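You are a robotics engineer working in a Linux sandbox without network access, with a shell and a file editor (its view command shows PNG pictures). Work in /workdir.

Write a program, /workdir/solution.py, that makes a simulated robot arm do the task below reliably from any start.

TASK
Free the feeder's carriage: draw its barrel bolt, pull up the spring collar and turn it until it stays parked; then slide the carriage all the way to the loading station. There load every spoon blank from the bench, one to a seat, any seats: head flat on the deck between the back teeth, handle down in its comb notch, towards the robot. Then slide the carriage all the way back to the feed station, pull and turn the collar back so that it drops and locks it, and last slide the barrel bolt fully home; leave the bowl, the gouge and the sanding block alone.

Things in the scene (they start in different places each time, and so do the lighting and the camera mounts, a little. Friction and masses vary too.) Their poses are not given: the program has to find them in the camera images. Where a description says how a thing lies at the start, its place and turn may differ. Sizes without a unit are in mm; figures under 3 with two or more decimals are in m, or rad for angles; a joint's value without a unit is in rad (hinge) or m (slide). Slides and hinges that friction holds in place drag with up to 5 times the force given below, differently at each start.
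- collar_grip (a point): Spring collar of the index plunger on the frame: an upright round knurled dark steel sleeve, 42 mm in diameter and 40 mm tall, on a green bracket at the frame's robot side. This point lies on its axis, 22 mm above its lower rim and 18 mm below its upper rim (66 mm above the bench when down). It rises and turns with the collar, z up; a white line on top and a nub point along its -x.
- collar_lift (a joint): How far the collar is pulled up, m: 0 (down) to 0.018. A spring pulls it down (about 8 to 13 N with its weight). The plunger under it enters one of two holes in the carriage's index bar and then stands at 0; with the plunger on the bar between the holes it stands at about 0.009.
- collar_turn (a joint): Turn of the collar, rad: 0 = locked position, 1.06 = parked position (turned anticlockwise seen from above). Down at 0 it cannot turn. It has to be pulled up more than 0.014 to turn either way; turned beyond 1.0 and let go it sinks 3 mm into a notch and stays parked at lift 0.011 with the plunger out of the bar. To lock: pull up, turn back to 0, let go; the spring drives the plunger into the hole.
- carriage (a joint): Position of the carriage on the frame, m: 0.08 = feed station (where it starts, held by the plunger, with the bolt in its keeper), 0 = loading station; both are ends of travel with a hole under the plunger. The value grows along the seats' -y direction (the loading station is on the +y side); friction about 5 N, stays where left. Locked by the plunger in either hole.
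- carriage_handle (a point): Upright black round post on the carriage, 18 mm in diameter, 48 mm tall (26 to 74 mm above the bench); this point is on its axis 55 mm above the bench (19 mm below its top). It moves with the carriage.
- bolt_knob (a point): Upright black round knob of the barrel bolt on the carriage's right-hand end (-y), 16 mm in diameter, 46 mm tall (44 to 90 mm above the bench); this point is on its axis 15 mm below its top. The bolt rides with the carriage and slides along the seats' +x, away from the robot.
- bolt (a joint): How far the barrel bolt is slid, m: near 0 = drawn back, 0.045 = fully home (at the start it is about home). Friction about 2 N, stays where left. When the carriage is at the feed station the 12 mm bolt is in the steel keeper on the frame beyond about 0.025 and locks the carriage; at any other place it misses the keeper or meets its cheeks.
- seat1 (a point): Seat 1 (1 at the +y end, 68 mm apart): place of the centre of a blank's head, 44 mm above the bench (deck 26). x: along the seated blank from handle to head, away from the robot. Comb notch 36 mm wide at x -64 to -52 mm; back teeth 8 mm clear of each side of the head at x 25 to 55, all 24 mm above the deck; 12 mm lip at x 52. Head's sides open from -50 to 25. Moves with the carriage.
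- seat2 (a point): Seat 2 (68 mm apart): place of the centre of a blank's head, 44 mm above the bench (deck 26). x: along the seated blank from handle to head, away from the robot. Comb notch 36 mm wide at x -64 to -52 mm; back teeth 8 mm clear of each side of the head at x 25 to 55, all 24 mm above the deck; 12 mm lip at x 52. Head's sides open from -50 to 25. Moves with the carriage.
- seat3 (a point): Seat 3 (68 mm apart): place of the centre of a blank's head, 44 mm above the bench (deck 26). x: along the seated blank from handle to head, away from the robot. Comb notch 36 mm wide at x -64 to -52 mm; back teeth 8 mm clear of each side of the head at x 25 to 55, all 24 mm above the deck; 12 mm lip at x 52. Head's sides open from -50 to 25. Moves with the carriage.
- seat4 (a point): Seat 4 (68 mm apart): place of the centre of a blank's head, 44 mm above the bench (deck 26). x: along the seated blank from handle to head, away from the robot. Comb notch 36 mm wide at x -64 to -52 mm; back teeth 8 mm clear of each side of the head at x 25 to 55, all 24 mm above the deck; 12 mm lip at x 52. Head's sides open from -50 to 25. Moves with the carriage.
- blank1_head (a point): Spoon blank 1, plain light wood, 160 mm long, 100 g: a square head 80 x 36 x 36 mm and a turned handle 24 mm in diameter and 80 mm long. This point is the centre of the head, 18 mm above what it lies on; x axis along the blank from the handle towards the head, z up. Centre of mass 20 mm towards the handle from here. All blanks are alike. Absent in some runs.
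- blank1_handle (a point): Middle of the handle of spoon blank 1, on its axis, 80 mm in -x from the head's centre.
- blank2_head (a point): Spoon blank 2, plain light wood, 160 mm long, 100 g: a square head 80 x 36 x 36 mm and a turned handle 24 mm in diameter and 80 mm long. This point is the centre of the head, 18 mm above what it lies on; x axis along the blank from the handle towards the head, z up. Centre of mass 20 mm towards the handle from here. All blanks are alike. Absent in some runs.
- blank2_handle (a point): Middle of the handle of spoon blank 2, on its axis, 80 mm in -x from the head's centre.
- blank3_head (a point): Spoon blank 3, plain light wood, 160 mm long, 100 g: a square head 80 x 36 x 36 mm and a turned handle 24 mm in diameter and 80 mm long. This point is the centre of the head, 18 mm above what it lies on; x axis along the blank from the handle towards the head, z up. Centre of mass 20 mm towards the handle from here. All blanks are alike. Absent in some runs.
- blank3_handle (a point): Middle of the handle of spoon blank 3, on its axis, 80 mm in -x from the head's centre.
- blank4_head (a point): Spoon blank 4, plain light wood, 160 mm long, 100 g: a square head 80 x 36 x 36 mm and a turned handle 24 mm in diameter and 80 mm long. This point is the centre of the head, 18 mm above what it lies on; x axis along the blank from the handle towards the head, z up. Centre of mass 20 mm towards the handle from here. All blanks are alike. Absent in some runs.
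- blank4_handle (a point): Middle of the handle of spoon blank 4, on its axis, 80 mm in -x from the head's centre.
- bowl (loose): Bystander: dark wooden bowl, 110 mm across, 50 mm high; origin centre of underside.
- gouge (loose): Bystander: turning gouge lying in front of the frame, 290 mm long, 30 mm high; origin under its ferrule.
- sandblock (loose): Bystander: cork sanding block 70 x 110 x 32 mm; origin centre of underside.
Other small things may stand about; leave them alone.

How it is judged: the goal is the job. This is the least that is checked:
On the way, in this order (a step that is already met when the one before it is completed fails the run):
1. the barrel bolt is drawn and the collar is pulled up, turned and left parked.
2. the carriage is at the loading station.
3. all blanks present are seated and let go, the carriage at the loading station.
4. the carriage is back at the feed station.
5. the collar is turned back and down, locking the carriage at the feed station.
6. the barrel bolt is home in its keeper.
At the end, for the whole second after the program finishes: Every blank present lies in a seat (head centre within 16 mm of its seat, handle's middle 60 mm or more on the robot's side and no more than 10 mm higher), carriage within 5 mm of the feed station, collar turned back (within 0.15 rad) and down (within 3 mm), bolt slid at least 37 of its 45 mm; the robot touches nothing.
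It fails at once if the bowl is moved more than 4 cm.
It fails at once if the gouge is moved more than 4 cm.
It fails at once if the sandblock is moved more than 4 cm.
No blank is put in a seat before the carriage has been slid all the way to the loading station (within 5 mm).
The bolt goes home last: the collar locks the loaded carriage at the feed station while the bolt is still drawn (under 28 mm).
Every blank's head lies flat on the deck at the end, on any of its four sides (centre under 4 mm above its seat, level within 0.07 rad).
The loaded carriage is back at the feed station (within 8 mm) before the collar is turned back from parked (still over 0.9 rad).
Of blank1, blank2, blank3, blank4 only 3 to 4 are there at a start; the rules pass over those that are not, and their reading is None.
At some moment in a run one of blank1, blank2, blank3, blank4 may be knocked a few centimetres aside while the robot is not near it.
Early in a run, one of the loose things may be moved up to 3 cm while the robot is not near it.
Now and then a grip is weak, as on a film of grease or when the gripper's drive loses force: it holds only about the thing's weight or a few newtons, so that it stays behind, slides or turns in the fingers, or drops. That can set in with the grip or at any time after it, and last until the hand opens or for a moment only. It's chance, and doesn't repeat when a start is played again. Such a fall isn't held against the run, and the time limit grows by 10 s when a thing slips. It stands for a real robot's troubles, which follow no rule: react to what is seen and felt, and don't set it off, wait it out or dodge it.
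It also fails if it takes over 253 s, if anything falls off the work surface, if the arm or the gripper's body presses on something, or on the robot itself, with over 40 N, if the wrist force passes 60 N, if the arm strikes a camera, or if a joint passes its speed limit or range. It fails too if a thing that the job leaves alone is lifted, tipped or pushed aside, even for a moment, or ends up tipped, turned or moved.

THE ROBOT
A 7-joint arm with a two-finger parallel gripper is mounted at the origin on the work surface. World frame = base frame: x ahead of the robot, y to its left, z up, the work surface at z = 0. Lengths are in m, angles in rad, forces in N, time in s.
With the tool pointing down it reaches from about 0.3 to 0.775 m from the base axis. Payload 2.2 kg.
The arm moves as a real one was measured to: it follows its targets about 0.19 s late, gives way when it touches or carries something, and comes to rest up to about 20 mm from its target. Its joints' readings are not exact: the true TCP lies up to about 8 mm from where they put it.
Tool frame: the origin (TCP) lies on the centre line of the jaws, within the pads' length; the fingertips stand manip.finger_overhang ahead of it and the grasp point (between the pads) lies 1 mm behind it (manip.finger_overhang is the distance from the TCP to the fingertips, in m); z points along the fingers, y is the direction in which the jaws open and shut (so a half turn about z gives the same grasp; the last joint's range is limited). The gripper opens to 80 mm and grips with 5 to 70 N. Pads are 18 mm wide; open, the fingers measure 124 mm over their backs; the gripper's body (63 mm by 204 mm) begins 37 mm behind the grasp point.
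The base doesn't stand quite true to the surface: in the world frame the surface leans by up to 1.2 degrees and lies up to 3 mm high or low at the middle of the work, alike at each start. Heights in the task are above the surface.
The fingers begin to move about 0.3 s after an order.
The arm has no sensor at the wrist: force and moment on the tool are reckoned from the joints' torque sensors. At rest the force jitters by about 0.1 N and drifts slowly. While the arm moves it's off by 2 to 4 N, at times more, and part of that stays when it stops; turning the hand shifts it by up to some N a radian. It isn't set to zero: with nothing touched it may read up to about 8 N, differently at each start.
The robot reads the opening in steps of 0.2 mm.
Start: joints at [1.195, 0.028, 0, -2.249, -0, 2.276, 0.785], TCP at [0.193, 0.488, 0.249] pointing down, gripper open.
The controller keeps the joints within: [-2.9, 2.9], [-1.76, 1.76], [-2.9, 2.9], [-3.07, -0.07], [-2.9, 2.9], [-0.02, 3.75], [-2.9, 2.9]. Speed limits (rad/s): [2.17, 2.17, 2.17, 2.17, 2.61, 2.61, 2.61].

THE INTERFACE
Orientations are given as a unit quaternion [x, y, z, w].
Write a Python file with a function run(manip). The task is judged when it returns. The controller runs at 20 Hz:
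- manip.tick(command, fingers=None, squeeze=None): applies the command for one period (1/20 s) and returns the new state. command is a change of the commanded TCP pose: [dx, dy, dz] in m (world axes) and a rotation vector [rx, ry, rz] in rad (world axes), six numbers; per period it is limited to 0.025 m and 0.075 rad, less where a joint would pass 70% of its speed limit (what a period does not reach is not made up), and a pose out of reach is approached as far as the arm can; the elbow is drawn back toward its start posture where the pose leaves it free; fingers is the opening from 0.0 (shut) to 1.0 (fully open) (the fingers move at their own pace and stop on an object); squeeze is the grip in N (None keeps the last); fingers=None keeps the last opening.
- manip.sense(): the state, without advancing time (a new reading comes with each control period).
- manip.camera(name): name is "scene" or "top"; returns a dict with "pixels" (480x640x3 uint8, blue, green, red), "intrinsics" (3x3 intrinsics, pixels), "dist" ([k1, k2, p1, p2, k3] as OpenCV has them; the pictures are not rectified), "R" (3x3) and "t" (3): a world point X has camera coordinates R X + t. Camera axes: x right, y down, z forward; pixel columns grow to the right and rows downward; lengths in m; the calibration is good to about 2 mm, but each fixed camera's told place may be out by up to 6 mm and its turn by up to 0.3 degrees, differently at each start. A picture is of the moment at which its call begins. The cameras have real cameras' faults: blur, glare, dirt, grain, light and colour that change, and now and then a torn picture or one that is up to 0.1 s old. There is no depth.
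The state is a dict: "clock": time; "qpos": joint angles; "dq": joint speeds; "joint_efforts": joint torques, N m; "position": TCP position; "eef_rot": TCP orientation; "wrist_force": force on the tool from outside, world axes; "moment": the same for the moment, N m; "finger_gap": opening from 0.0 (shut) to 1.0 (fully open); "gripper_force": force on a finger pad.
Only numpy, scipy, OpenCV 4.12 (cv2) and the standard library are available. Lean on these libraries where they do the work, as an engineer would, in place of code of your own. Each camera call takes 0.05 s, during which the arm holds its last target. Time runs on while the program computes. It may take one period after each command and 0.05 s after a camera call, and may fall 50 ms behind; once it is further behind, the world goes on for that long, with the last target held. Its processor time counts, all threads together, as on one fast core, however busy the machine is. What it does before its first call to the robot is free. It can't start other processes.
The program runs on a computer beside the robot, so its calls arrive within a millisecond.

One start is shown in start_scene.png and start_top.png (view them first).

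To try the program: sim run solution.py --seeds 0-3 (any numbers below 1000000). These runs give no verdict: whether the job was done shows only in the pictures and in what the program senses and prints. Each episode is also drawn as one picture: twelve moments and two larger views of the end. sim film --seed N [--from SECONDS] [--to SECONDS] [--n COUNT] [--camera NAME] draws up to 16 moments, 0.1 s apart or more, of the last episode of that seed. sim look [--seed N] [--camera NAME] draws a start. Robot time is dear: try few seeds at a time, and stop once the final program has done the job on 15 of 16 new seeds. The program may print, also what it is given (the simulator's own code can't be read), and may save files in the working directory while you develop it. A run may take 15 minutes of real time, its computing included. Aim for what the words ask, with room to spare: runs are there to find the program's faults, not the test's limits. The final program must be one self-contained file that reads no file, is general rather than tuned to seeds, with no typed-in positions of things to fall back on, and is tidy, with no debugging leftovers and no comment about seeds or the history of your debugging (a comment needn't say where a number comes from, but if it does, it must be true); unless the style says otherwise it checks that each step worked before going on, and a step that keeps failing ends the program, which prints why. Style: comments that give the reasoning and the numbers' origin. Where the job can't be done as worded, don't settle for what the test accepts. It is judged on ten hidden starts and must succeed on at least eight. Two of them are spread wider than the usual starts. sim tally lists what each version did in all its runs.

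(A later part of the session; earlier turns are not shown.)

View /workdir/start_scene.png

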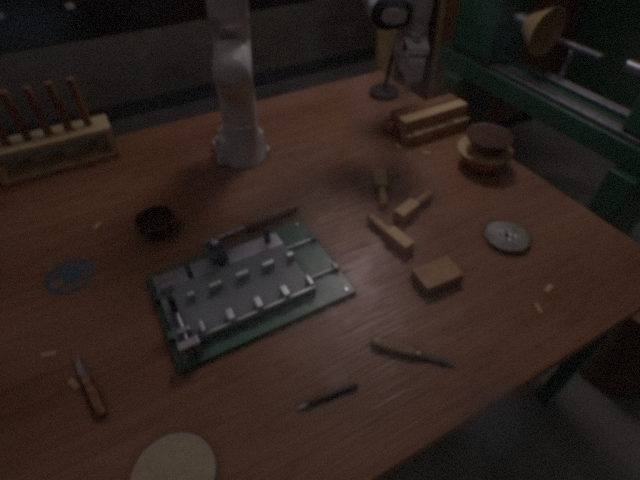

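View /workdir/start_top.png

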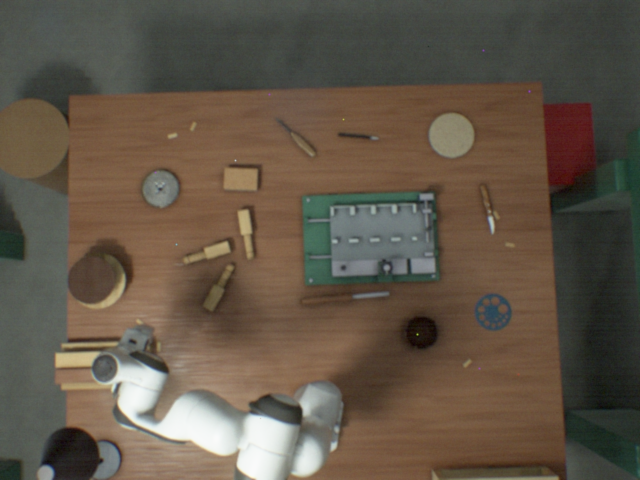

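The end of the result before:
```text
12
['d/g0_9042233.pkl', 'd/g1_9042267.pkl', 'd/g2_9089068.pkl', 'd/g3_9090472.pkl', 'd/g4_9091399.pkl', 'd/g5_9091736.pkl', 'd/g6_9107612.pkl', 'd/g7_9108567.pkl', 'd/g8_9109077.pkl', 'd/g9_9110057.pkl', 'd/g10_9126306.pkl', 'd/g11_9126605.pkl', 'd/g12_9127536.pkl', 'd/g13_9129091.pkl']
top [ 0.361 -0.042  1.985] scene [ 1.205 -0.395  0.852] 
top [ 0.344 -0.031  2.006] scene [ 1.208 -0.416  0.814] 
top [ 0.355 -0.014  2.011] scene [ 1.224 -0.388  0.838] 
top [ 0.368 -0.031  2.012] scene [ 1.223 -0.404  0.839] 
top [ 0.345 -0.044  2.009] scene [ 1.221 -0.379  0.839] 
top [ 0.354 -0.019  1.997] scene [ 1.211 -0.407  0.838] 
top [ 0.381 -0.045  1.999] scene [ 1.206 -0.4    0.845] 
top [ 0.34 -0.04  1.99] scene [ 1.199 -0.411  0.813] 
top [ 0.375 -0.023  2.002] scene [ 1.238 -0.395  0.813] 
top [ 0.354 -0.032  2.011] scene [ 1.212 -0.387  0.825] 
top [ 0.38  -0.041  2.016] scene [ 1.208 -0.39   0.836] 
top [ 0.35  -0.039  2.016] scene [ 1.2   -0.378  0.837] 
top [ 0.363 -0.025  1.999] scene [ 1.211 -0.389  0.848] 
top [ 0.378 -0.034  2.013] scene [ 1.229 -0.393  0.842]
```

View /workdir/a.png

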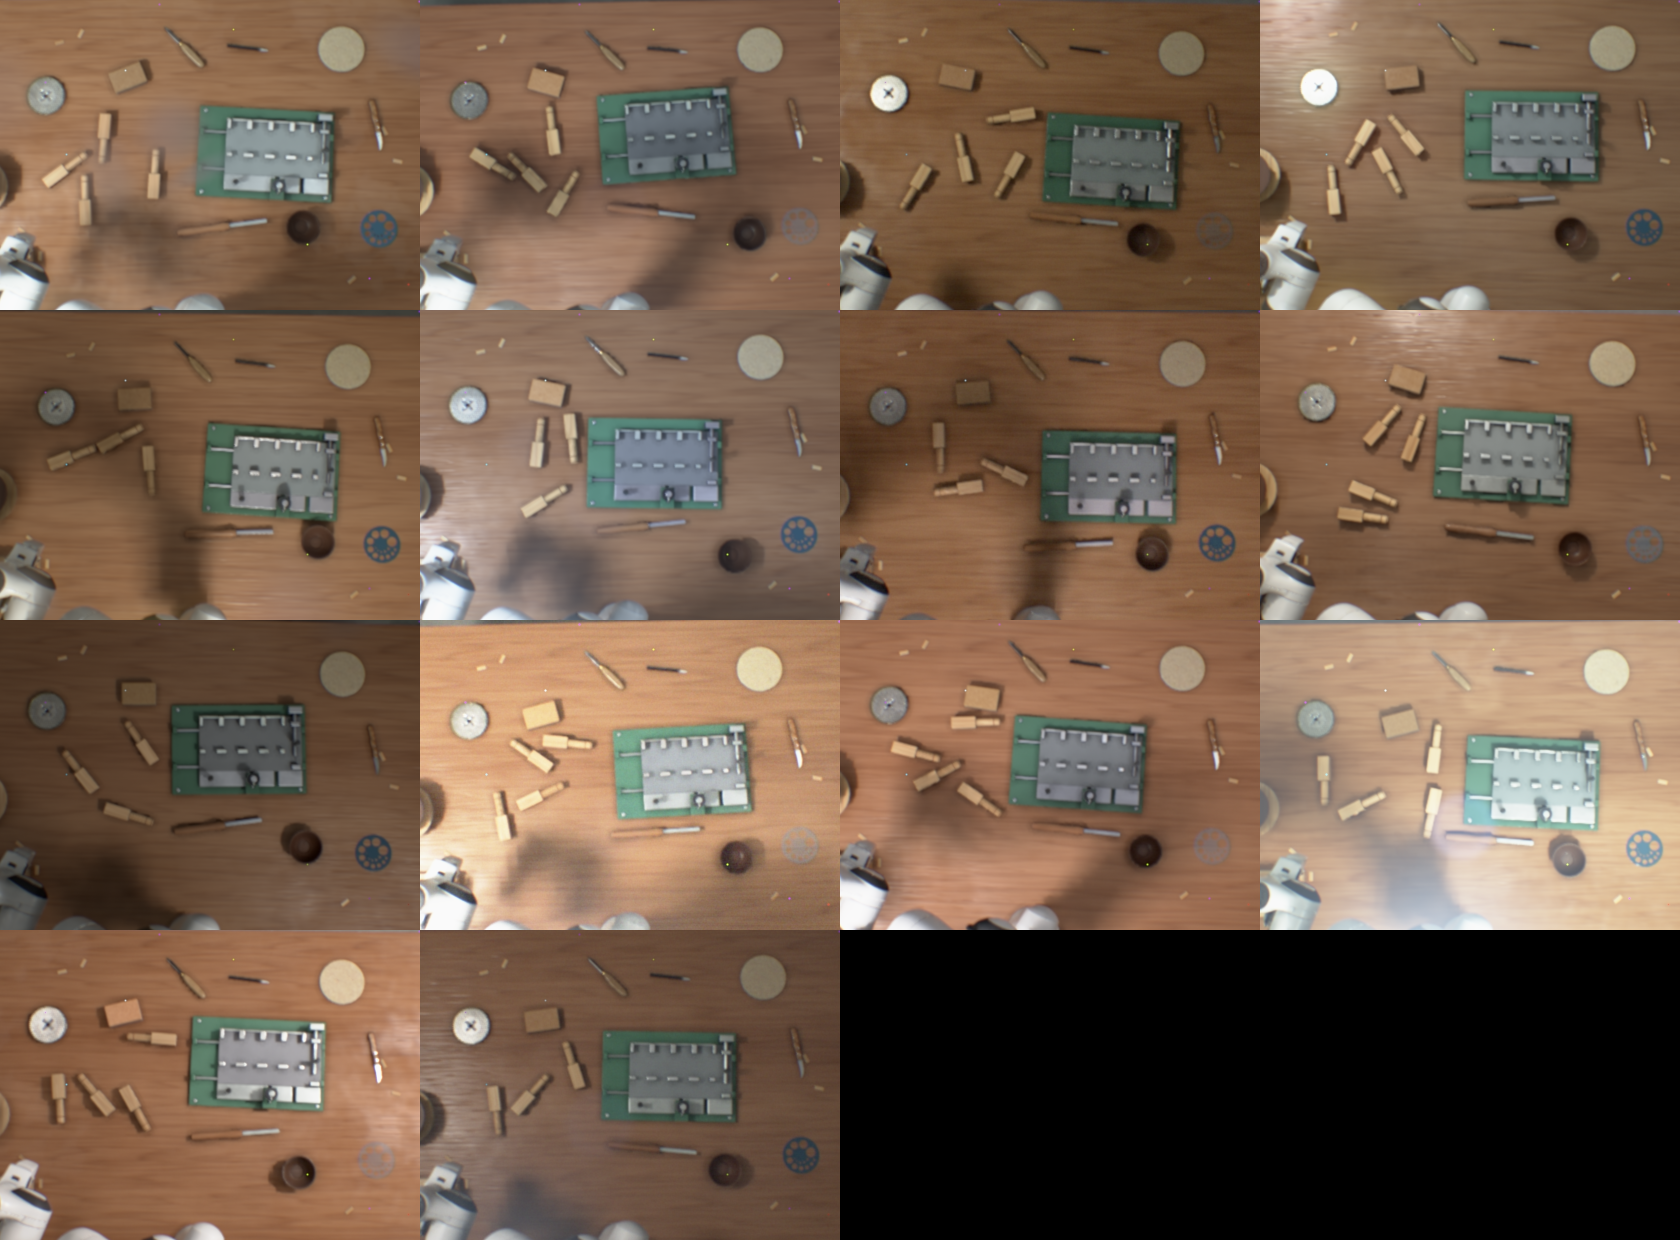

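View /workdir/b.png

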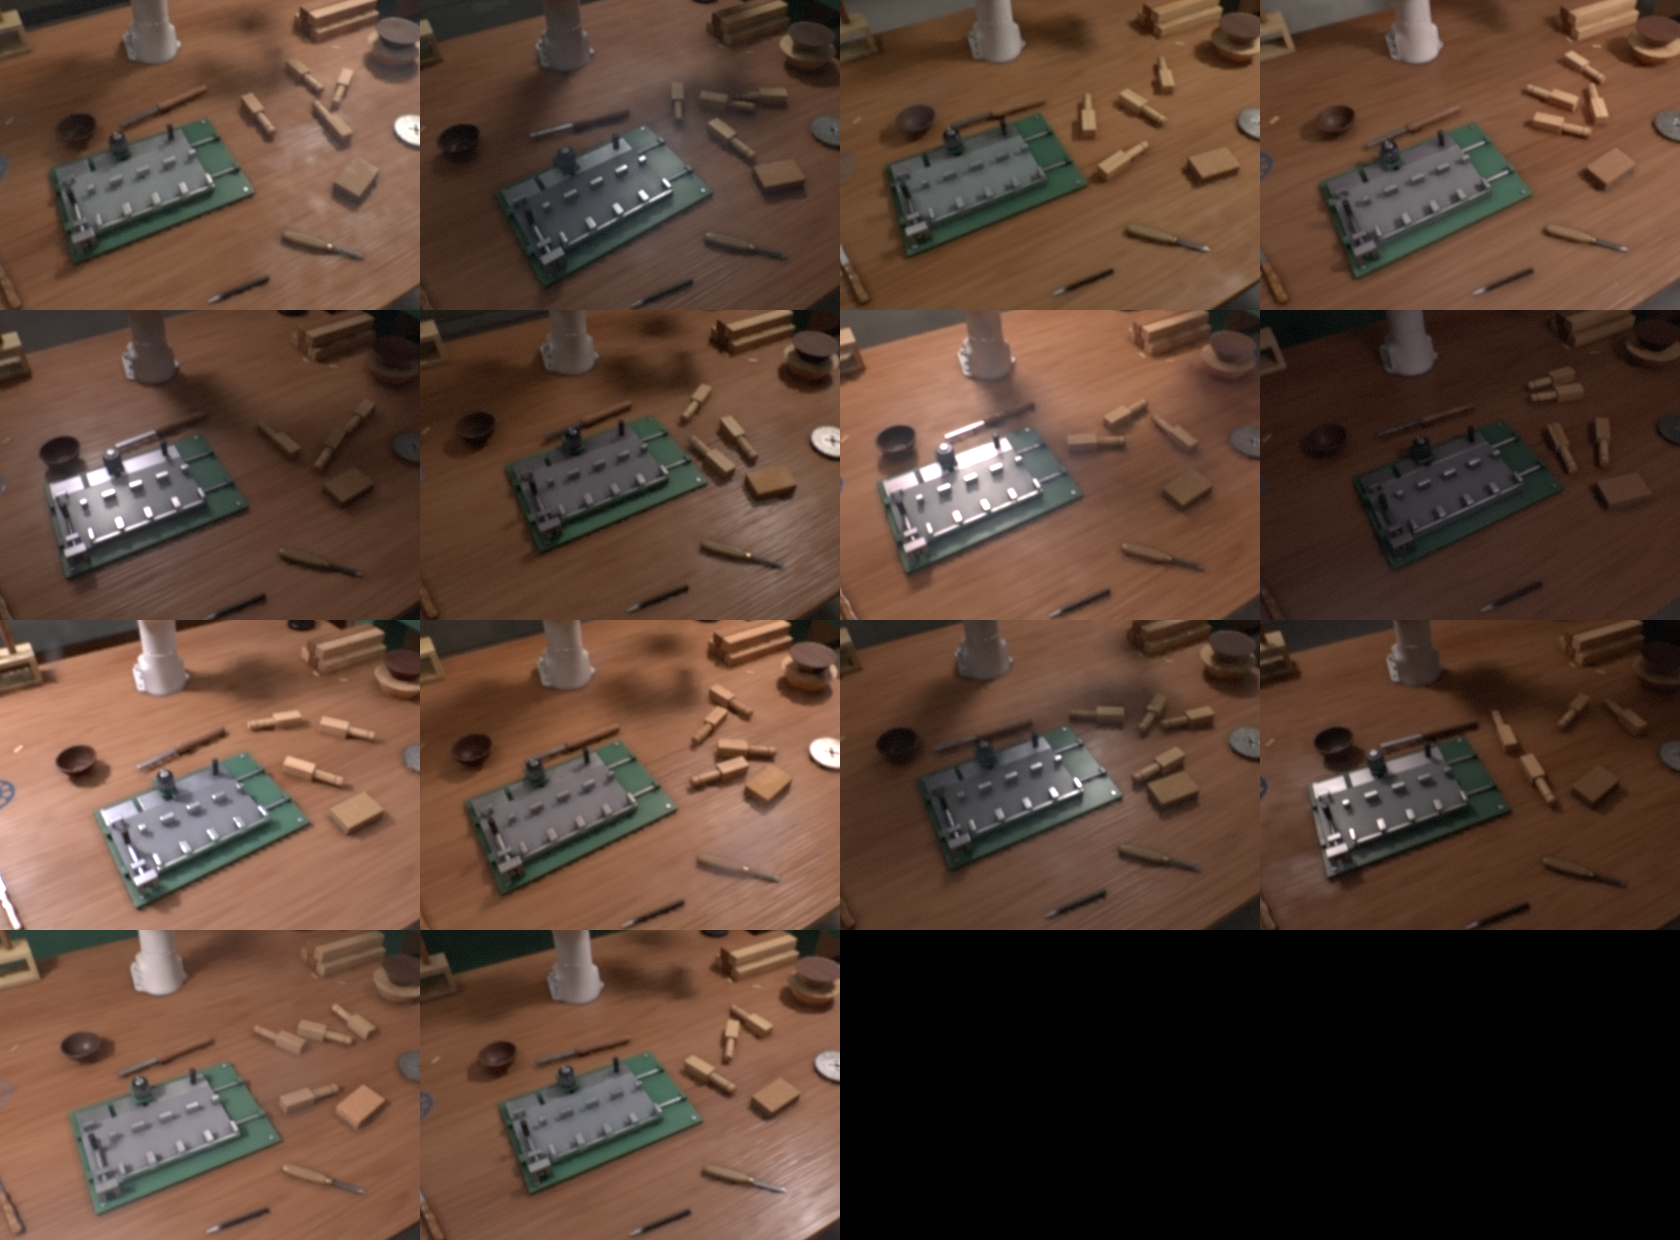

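```bash
cd /workdir; cat > lib.py <<'E'
import pickle,glob,cv2,numpy as np
def load():
    fs=sorted(glob.glob('d/g*.pkl'),key=lambda f:int(f.split('_')[1][:-4]))
    out=[]
    for f in fs:
        d=pickle.load(open(f,'rb')); o={}
        for c in d:
            o[c]=dict(d[c][0]); o[c]['img']=np.mean([x['pixels'] for x in d[c]],0).astype('f4'); o[c]['frames']=d[c]
        out.append(o)
    return out
def proj(c,P):
    Q=P@c['R'].T+c['t']; x=Q[...,:2]/Q[...,2:]; r=(x**2).sum(-1,keepdims=True); k=c['dist']
    x=x*(1+k[0]*r+k[1]*r*r); K=c['intrinsics']
    return x*[K[0,0],K[1,1]]+K[:2,2]
def samp(c,img,P):
    u=proj(c,P).astype('f4'); return cv2.remap(img,u[...,0],u[...,1],cv2.INTER_CUBIC)
def W(p,L):
    c,s=np.cos(p[2]),np.sin(p[2]); return np.stack([p[0]+c*L[...,0]-s*L[...,1],p[1]+s*L[...,0]+c*L[...,1],L[...,2]],-1)
def grid(x0,x1,y0,y1,z,st):
    X,Y=np.meshgrid(np.arange(x1,x0,-st),np.arange(y1,y0,-st),indexing='ij'); return np.stack([X,Y,X*0+z],-1)
E
cat > geo.py <<'E'
from lib import *
from scipy.optimize import minimize
D=load(); A={'top':[], 'scene':[]};PP=[]
def green(im):
    l=np.log(im+8); return l[...,1]-l[...,2]
for d in D:
    pp={}
    for n in d:
        c=d[n]; G=grid(.2,.9,-.5,.4,.01,.002); g=samp(c,green(c['img']),G)
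        m=(g>-0.08).astype('u1'); m=cv2.morphologyEx(m,cv2.MORPH_OPEN,np.ones((3,3)));m=cv2.morphologyEx(m,cv2.MORPH_CLOSE,np.ones((5,5)))
        k,l,st,_=cv2.connectedComponentsWithStats(m); i=1+st[1:,4].argmax()
        (cx,cy),(w,h),a=cv2.minAreaRect(G[l==i][:,:2].astype('f4')*1000)
        if w>h: w,h,a=h,w,a-90
        p=np.array([cx/1e3,cy/1e3,np.radians(a),w/2e3,h/2e3]) if n=='top' else pp['top'].copy()
        gi=cv2.GaussianBlur(green(c['img']),(0,0),.7)
        def cost(p):
            t=np.linspace(-.95,.95,60); r=0
            for s in(1,-1):
              for e,sg in((-.003,1),(.003,-1)):
                L=np.stack([np.stack([t*0+s*(p[3]+e),t*p[4],t*0+.01],-1),np.stack([t*p[3],t*0+s*(p[4]+e),t*0+.01],-1)])
                from scipy.ndimage import map_coordinates as mc
                u=proj(c,W(p,L)); r+=sg*mc(gi,[u[...,1],u[...,0]],order=1).mean()
            return -r
        for _ in range(2): p=minimize(cost,p,method='Nelder-Mead',options=dict(initial_simplex=p+np.vstack([np.zeros(5),np.diag([.006,.006,.02,.003,.003])]),xatol=1e-4)).x
        pp[n]=p; 
    print(np.round(pp['top'],4),np.round((pp['scene']-pp['top'])*1e3,1)); PP.append(pp)
pickle.dump(PP,open('d/pp.pkl','wb'))
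for n in A:
  for z in (.026,.05):
    I=[samp(d[n],d[n]['img'],W(p[n],grid(-.17,.17,-.25,.25,z,.0004))) for d,p in zip(D,PP)]
    I=np.mean([i/i.mean() for i in I],0)*110
    I=I+1.0*(I-cv2.GaussianBlur(I,(0,0),9))
    cv2.imwrite('%s_%d.png'%(n,z*1000),np.clip(I,0,255).astype('u1'))
E
python3 geo.py
cat > arm.py <<'E'
import numpy as np, pickle
from scipy.spatial.transform import Rotation as Ro
def run(m):
    s=m.sense(); L=[]; c=s['position'].copy(); R=Ro.from_quat(s['eef_rot'])
    def go(p,yaw,T,hold,**k):
        nonlocal c,R
        Rg=Ro.from_euler('z',yaw)*Ro.from_euler('x',np.pi); n=int(T*20); d=np.array(p)-c; w=(Rg*R.inv()).as_rotvec()
        u=np.linspace(0,1,n+1); u=np.diff(u*u*(3-2*u))
        for a in list(u)+[0]*int(hold*20):
            s=m.tick(np.r_[d*a,w*a],**k); c=c+d*a; R=Ro.from_rotvec(w*a)*R
            L.append(np.r_[s['clock'],c,s['position'],(Ro.from_quat(s['eef_rot'])*R.inv()).as_rotvec(),s['wrist_force'],s['moment'],s['finger_gap'],s['gripper_force'],s['qpos']])
        print(np.round(c,3),np.round((s['position']-c)*1e3,1),np.round(L[-1][7:10],4),np.round(s['wrist_force'],1),np.round(s['qpos'],2))
    go([.5,.25,.16],0,2,1.5)
    go([.55,-.1,.16],0,2,1.5,fingers=0)
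    go([.56,-.1,.16],0,.5,1.,fingers=.5)
    go([.55,-.1,.16],0,.5,1.)
    go([.55,-.09,.16],0,.5,1.)
    go([.55,-.11,.16],0,.5,1.)
    go([.55,-.11,.14],0,.5,1.)
    go([.55,-.11,.15],0,.5,1.)
    go([.55,-.11,.15],1.57,1.8,1.)
    go([.58,-.11,.15],1.57,3,.5)
    go([.55,-.11,.15],1.57,3,.5)
    pickle.dump(np.array(L),open('/workdir/d/arm.pkl','wb'))
E
sim run arm.py --seeds 0
```

View /workdir/top_50.png

View /workdir/scene_50.png

```text
[ 0.5288 -0.2252 -0.0622  0.1473  0.2199] [-10.9  -0.5   7.    2.6   2. ]
[ 0.5845 -0.1467  0.0535  0.1478  0.2195] [ 10.  -12.8   4.    1.4   1.8]
[ 0.5156 -0.2492 -0.0494  0.1472  0.2197] [-5.   2.7  7.6 -1.2 -1.4]
[ 0.5744 -0.2252  0.0078  0.1483  0.2204] [ 3.1  6.2  7.7 -0.4 -0.3]
[ 0.5067 -0.2301 -0.0576  0.1479  0.219 ] [ 1.7  0.2 14.6  1.8  2.1]
[ 0.5189 -0.1224 -0.0322  0.1474  0.2195] [ 1.  -3.7 14.7  1.4  1.7]
[ 0.4931 -0.2451 -0.0118  0.148   0.2202] [4.3 6.2 3.5 1.9 0.5]
[ 0.5597 -0.1299 -0.0304  0.148   0.2197] [-4.2  6.  -0.1  1.1  2.3]
[ 0.6106 -0.1465  0.0318  0.1481  0.2207] [ 8.5 -0.3  4.5 -0.5 -1.1]
[ 0.5421 -0.2101  0.0297  0.1472  0.22  ] [-7.8  1.7 10.8 -0.2  0.3]
[ 0.539  -0.1397 -0.0468  0.1472  0.2195] [5.3 3.5 6.5 1.4 2.3]
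[ 0.4257 -0.077  -0.0566  0.2234  0.3685] [ 2.6 -5.1  4.7  3.6 -1.6]
[ 0.5984 -0.1969 -0.0431  0.1476  0.2208] [ 5.6 -6.9  8.2 -1.  -1.1]
[ 0.552  -0.1621 -0.0271  0.1478  0.2213] [-6.7 -1.7  3.4 -0.5 -1.1]
seed 0: ran (27.1 s)
  peaks (forces smoothed over 0.04 s; joint_speed as a share of its limit): {'wrist_N': 0.89, 'joint_speed': 0.48}
  printed:
    [0.5  0.25 0.16] [-3.9 -1.8 -1.7] [-0.0014  0.0122  0.0154] [ 5.4 -1.8 -4.4] [ 0.63  0.27 -0.17 -2.19  0.08  2.44  1.18]
    [ 0.55 -0.1   0.16] [-2.2  2.3 -1.7] [ 0.0034 -0.007  -0.0038] [ 4.8 -1.9 -3.4] [-0.03  0.27 -0.14 -2.2   0.07  2.47  0.56]
    [ 0.56 -0.1   0.16] [-1.7  1.6 -1.5] [ 0.0041 -0.0165  0.0105] [ 5.9 -1.1 -3.4] [-0.09  0.29 -0.09 -2.17  0.05  2.47  0.56]
    [ 0.55 -0.1   0.16] [ 6.3 -0.1 -3.2] [ 0.0053 -0.0124  0.0155] [ 5.9 -1.9 -2.8] [-0.12  0.29 -0.06 -2.17  0.04  2.47  0.56]
    [ 0.55 -0.09  0.16] [ 7.  -0.  -4.2] [ 0.0063 -0.01    0.0158] [ 5.3 -2.4 -2.9] [-0.13  0.29 -0.03 -2.17  0.03  2.47  0.59]
    [ 0.55 -0.11  0.16] [ 3.6  1.5 -4.2] [ 0.0022 -0.0092 -0.011 ] [ 6.1 -1.6 -3.4] [-0.16  0.29 -0.03 -2.17  0.02  2.47  0.59]
    [ 0.55 -0.11  0.14] [ 0.2  2.  -0.3] [ 0.006   0.0101 -0.0099] [ 5.3 -2.  -2.7] [-0.17  0.32 -0.02 -2.17  0.02  2.48  0.59]
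    [ 0.55 -0.11  0.15] [ 1.5  1.7 -6.3] [ 0.0049  0.003  -0.0085] [ 4.7 -2.4 -3.3] [-0.18  0.31 -0.02 -2.17  0.02  2.48  0.59]
    [ 0.55 -0.11  0.15] [ 1.9  0.9 -4.8] [ 0.01   -0.0011 -0.012 ] [-1.2  2.4 -3.6] [-0.33  0.31  0.13 -2.17 -0.05  2.48 -0.94]
    [ 0.58 -0.11  0.15] [-1.9  0.1 -1.6] [-0.0042 -0.0118 -0.0073] [-1.   3.1 -2.9] [-0.24  0.36  0.05 -2.09 -0.03  2.46 -0.94]
    [ 0.55 -0.11  0.15] [ 6.2 -1.4 -6. ] [ 0.0006  0.0152 -0.0066] [-0.3  2.1 -3.1] [-0.22  0.33  0.03 -2.15 -0.02  2.46 -0.96]
seed 0 drawn, picture: /workdir/pics/film_15_0.png
1 run
```

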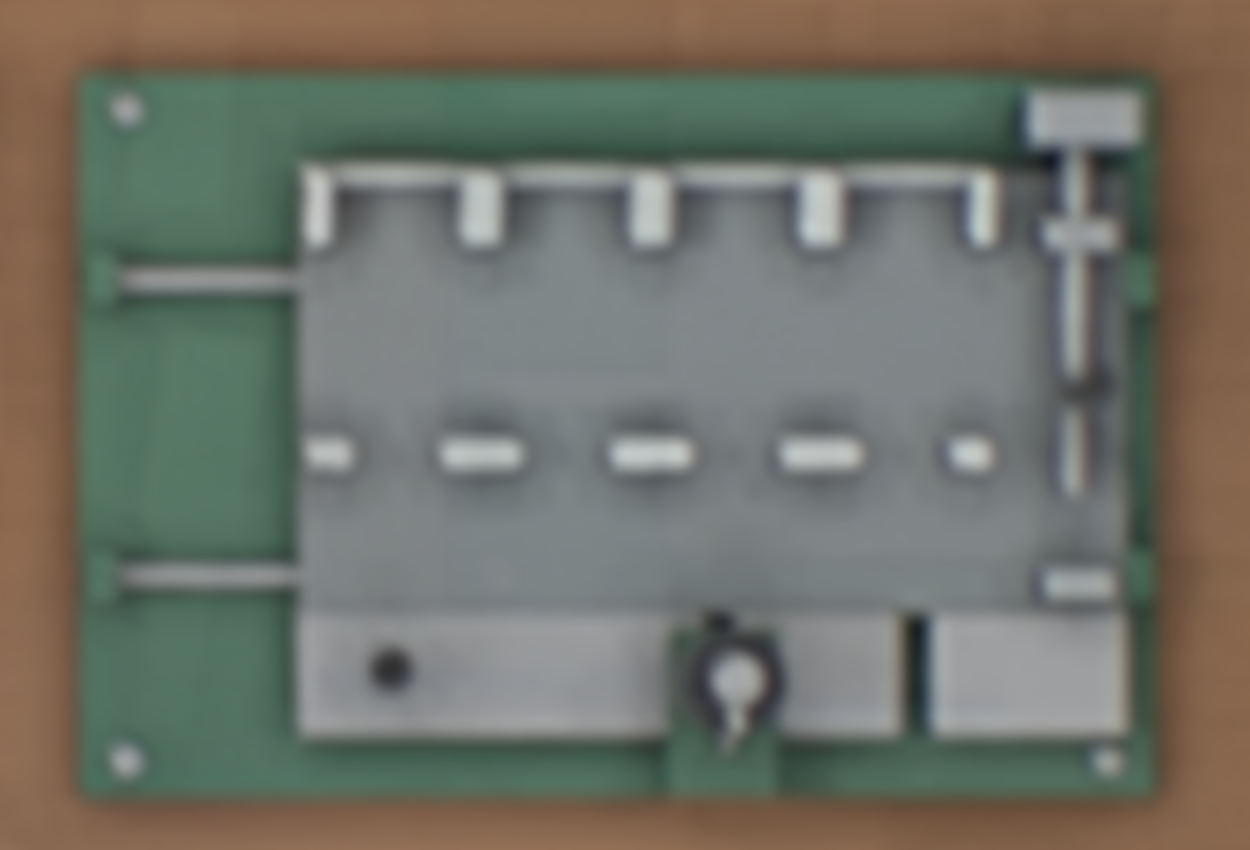

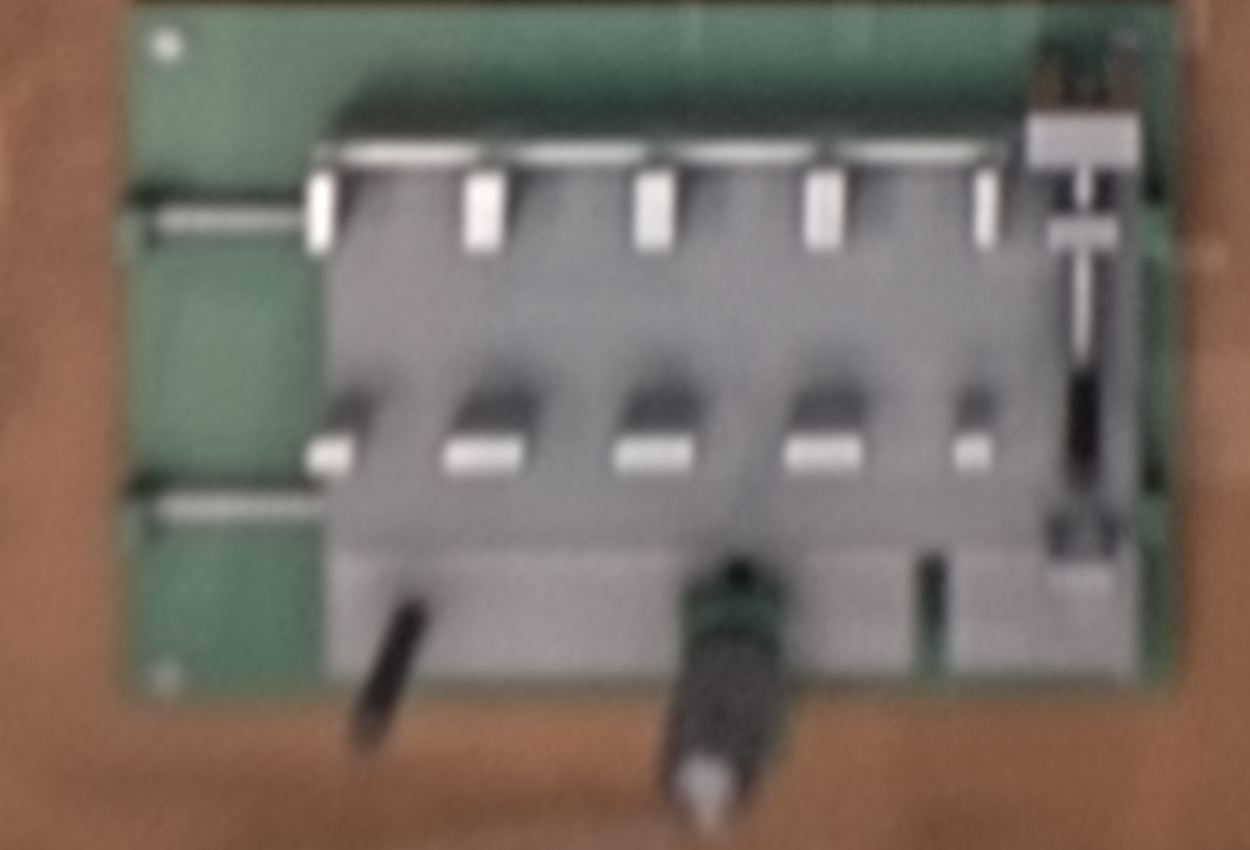

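```bash
cd /workdir; cat > pl.py <<'E'
import numpy as np,cv2
def plot(t,groups,fn,W=1600,H=220):
    ims=[]
    for name,Y in groups:
        Y=np.asarray(Y).reshape(len(t),-1); im=np.full((H,W,3),255,'u1'); lo,hi=Y.min(),Y.max()+1e-9
        X=lambda v:60+(v-t[0])/(t[-1]-t[0])*(W-70); Z=lambda v:H-10-(v-lo)/(hi-lo)*(H-25)
        for s in np.arange(np.ceil(t[0]),t[-1],max(1,int((t[-1]-t[0])/30))):
            cv2.line(im,(int(X(s)),0),(int(X(s)),H),(230,230,230)); cv2.putText(im,'%d'%s,(int(X(s)),H-1),0,.35,(0,0,0))
        for v in np.linspace(lo,hi,6):
            cv2.line(im,(55,int(Z(v))),(W,int(Z(v))),(230,230,230)); cv2.putText(im,'%.4g'%v,(0,int(Z(v))+3),0,.38,(0,0,0))
        for y,c in zip(Y.T,[(0,0,220),(0,160,0),(220,0,0),(0,0,0),(200,0,200),(0,180,180)]):
            cv2.polylines(im,[np.c_[X(t),Z(y)].astype('i4')],False,c,1,cv2.LINE_AA)
        cv2.putText(im,name,(70,12),0,.5,(0,0,0)); ims.append(im)
    cv2.imwrite(fn,np.vstack(ims))
E
python3 -c "
import pickle,numpy as np,pl
L=pickle.load(open('d/arm.pkl','rb'));L=L[100:]
pl.plot(L[:,0],[('x',L[:,[1,4]]*1e3),('y',np.clip(L[:,[2,5]],-1,-.08)*1e3),('z',L[:,[3,6]]*1e3),('rot',np.clip(L[:,7:10],-.04,.04)),('F',L[:,10:13]),('M',L[:,13:16])],'a.png')
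L=pickle.load(open('d/arm.pkl','rb'));print(np.round(L[68:105,16],2), np.round(L[138:165,16],2))"
```

View /workdir/a.png

View /workdir/pics/film_15_0.png

```text
[1.   1.   1.   1.   1.   1.   1.   1.   0.97 0.92 0.87 0.8  0.74 0.68
 0.62 0.56 0.49 0.43 0.37 0.31 0.25 0.19 0.12 0.06 0.02 0.01 0.01 0.01
 0.01 0.01 0.01 0.01 0.01 0.01 0.01 0.01 0.01] [0.01 0.01 0.01 0.01 0.01 0.01 0.01 0.01 0.03 0.08 0.14 0.2  0.26 0.32
 0.39 0.45 0.48 0.49 0.5  0.5  0.5  0.5  0.5  0.5  0.5  0.5  0.5 ]
```

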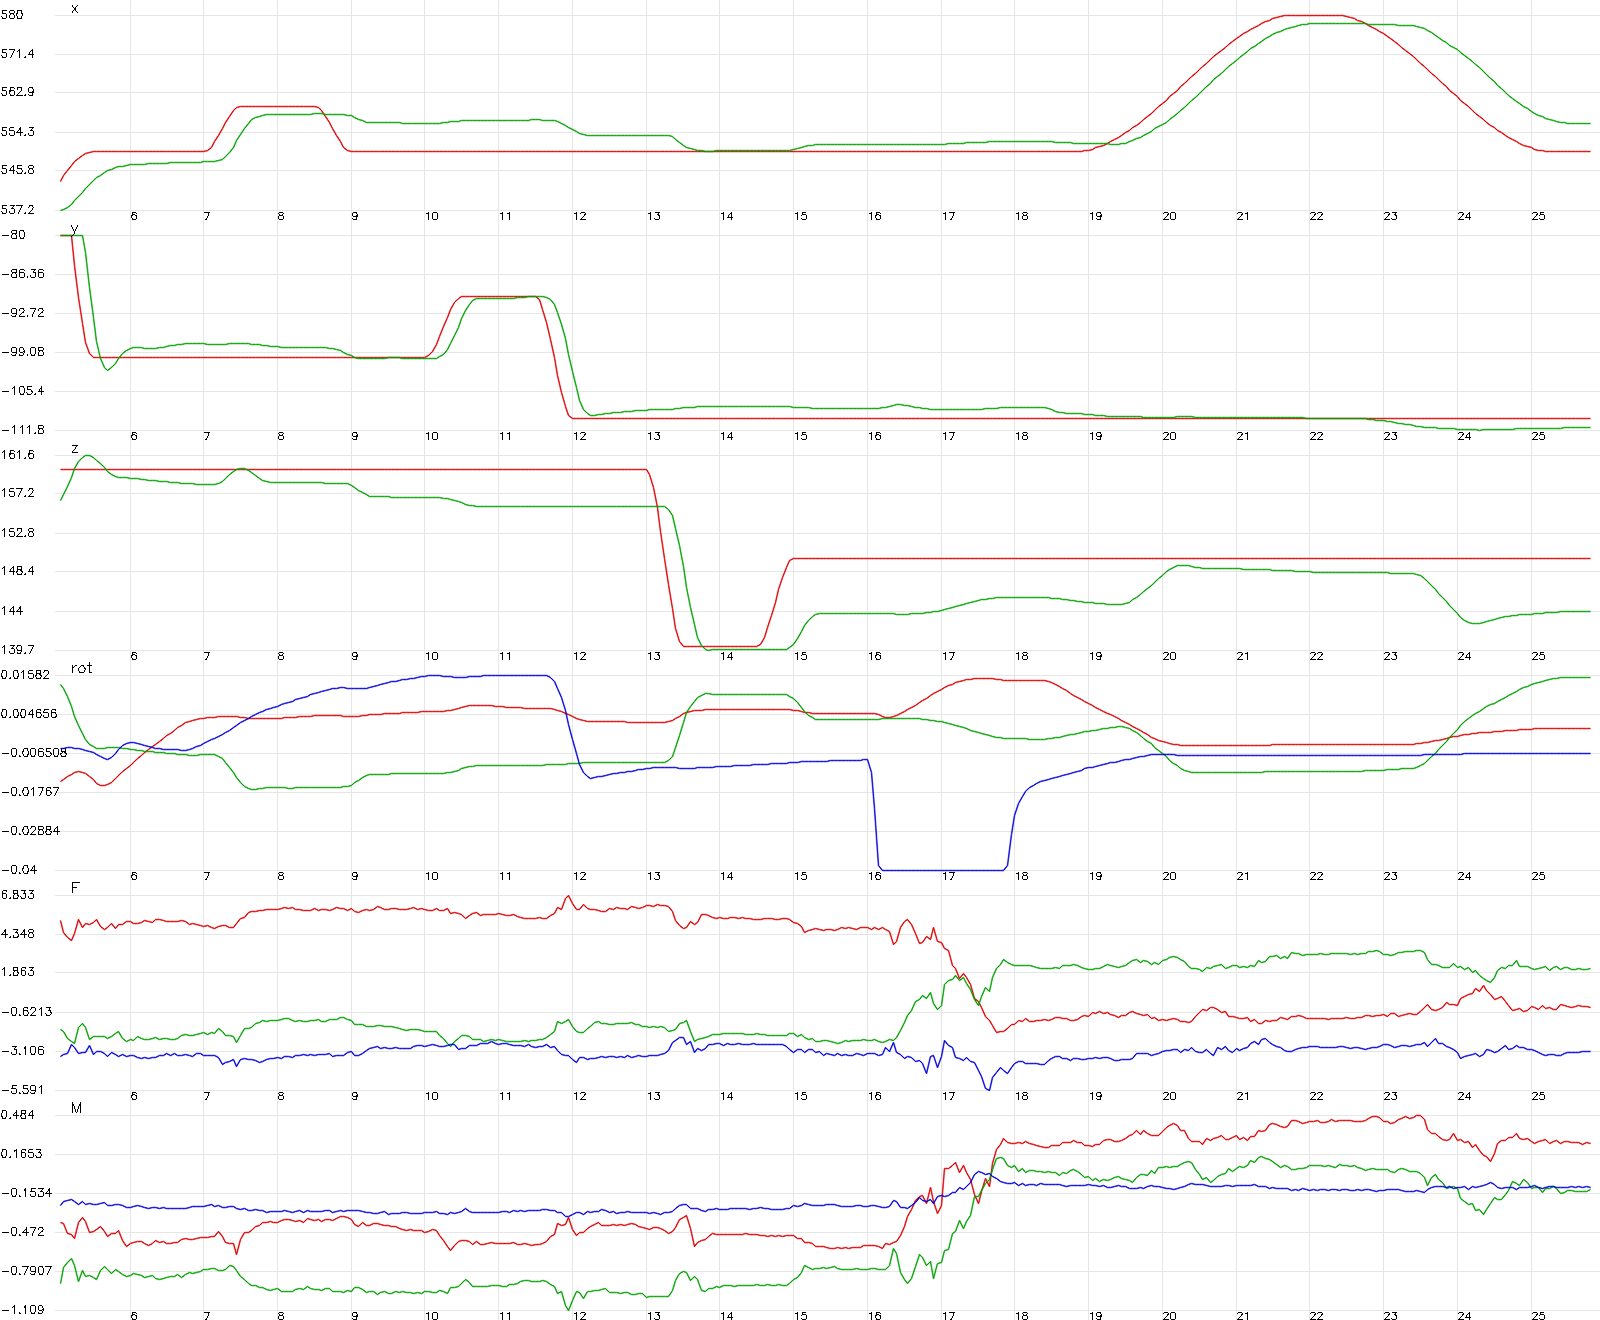

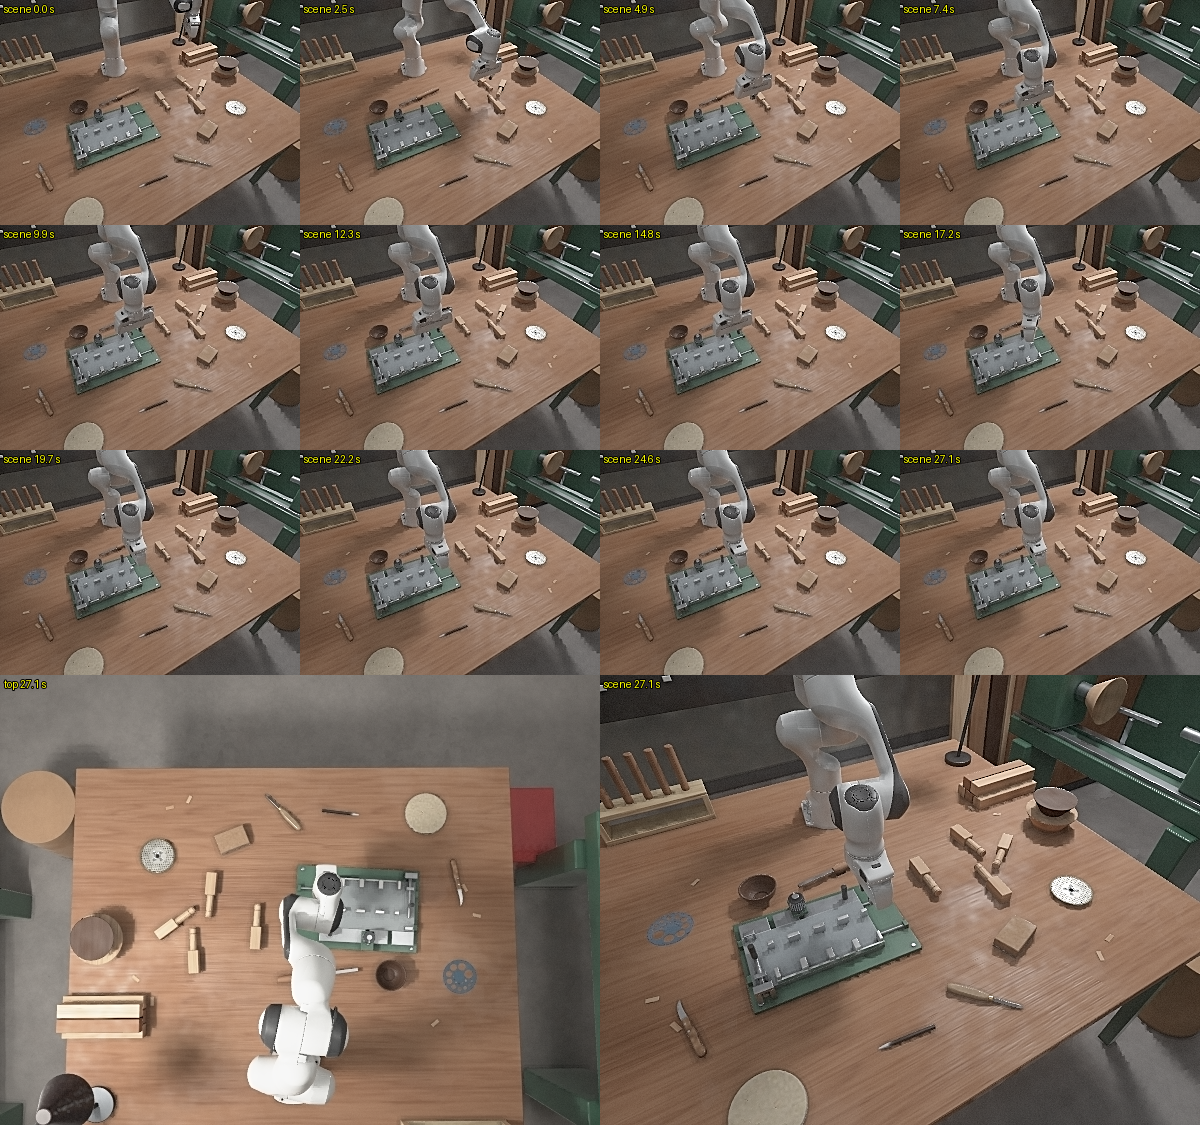

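```bash
cd /workdir; cat > f.py <<'E'
from lib import *
D=load(); rows=[]
for i in (0,1,4,6,9,11,7):
    r=[]
    for n in('top','scene'):
        c=D[i][n]; I=samp(c,c['img'],grid(.2,.85,-.05,.6,.03,.0025)); l=np.log(I+8)
        hp=lambda f:f-cv2.GaussianBlur(f,(0,0),25)
        r+=[I]+[np.dstack([128+k*hp(f)]*3) for f,k in((l[...,1],250),(l[...,1]-l[...,2],900))]
        if n=='top': r+=[np.dstack([128+500*hp(l[...,1]-l[...,0])]*3)]
    rows.append(np.hstack(r))
cv2.imwrite('a.png',np.clip(np.vstack(rows),0,255).astype('u1'))
E
python3 f.py
```

View /workdir/a.png

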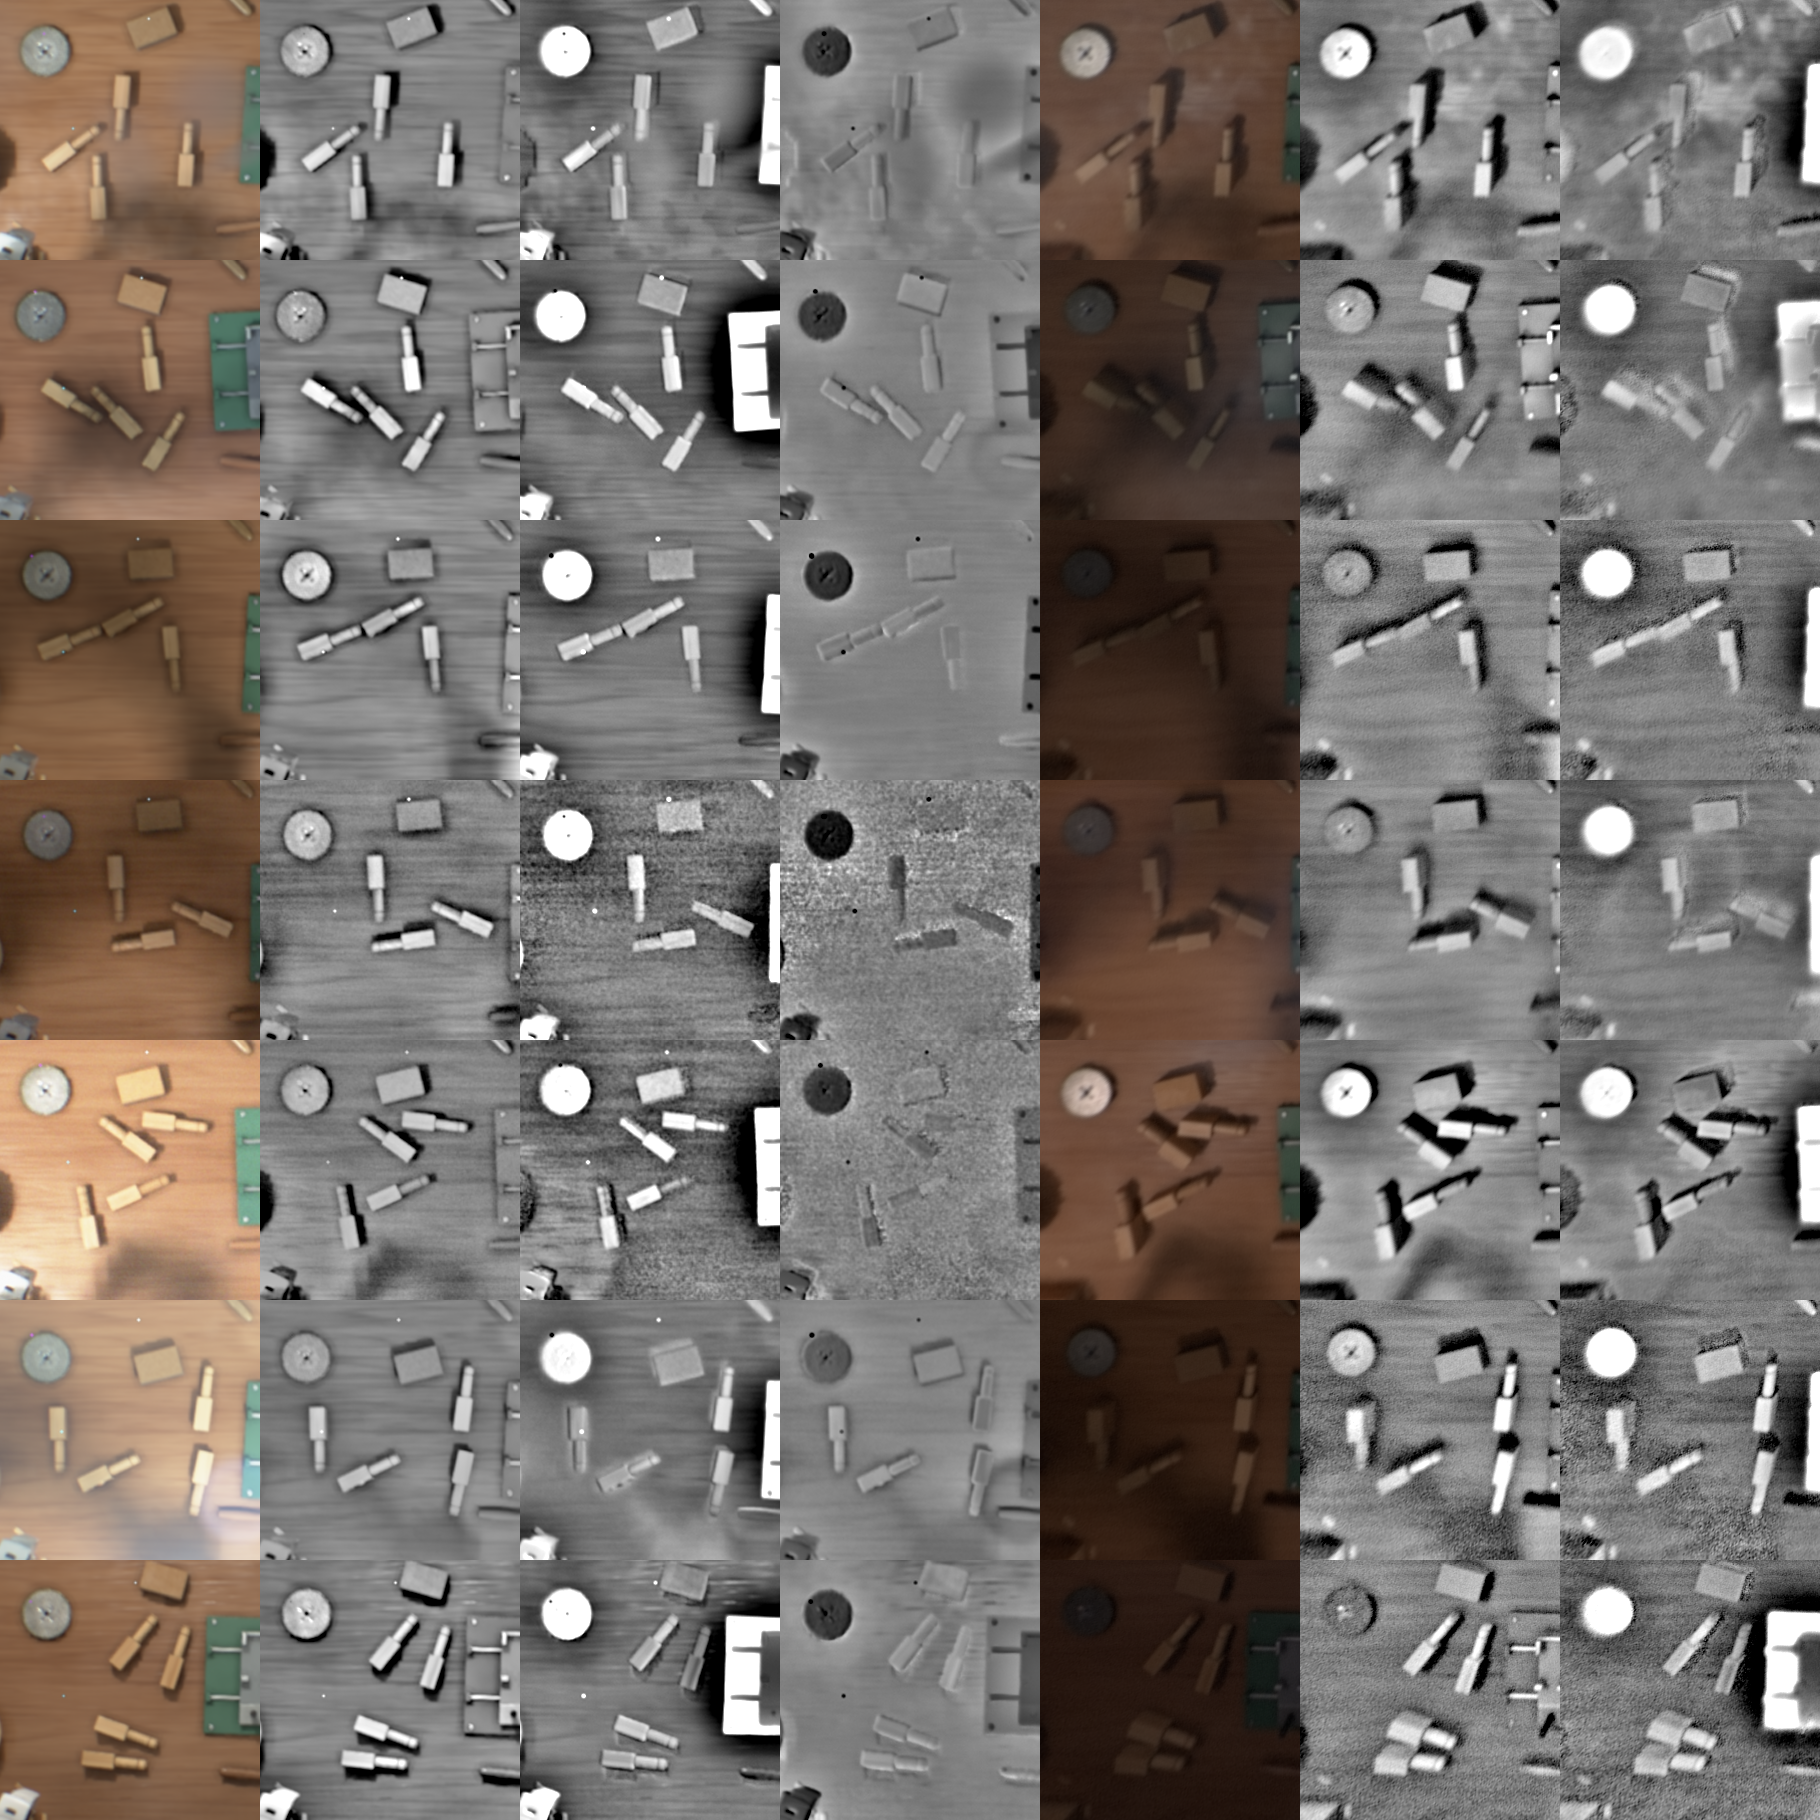

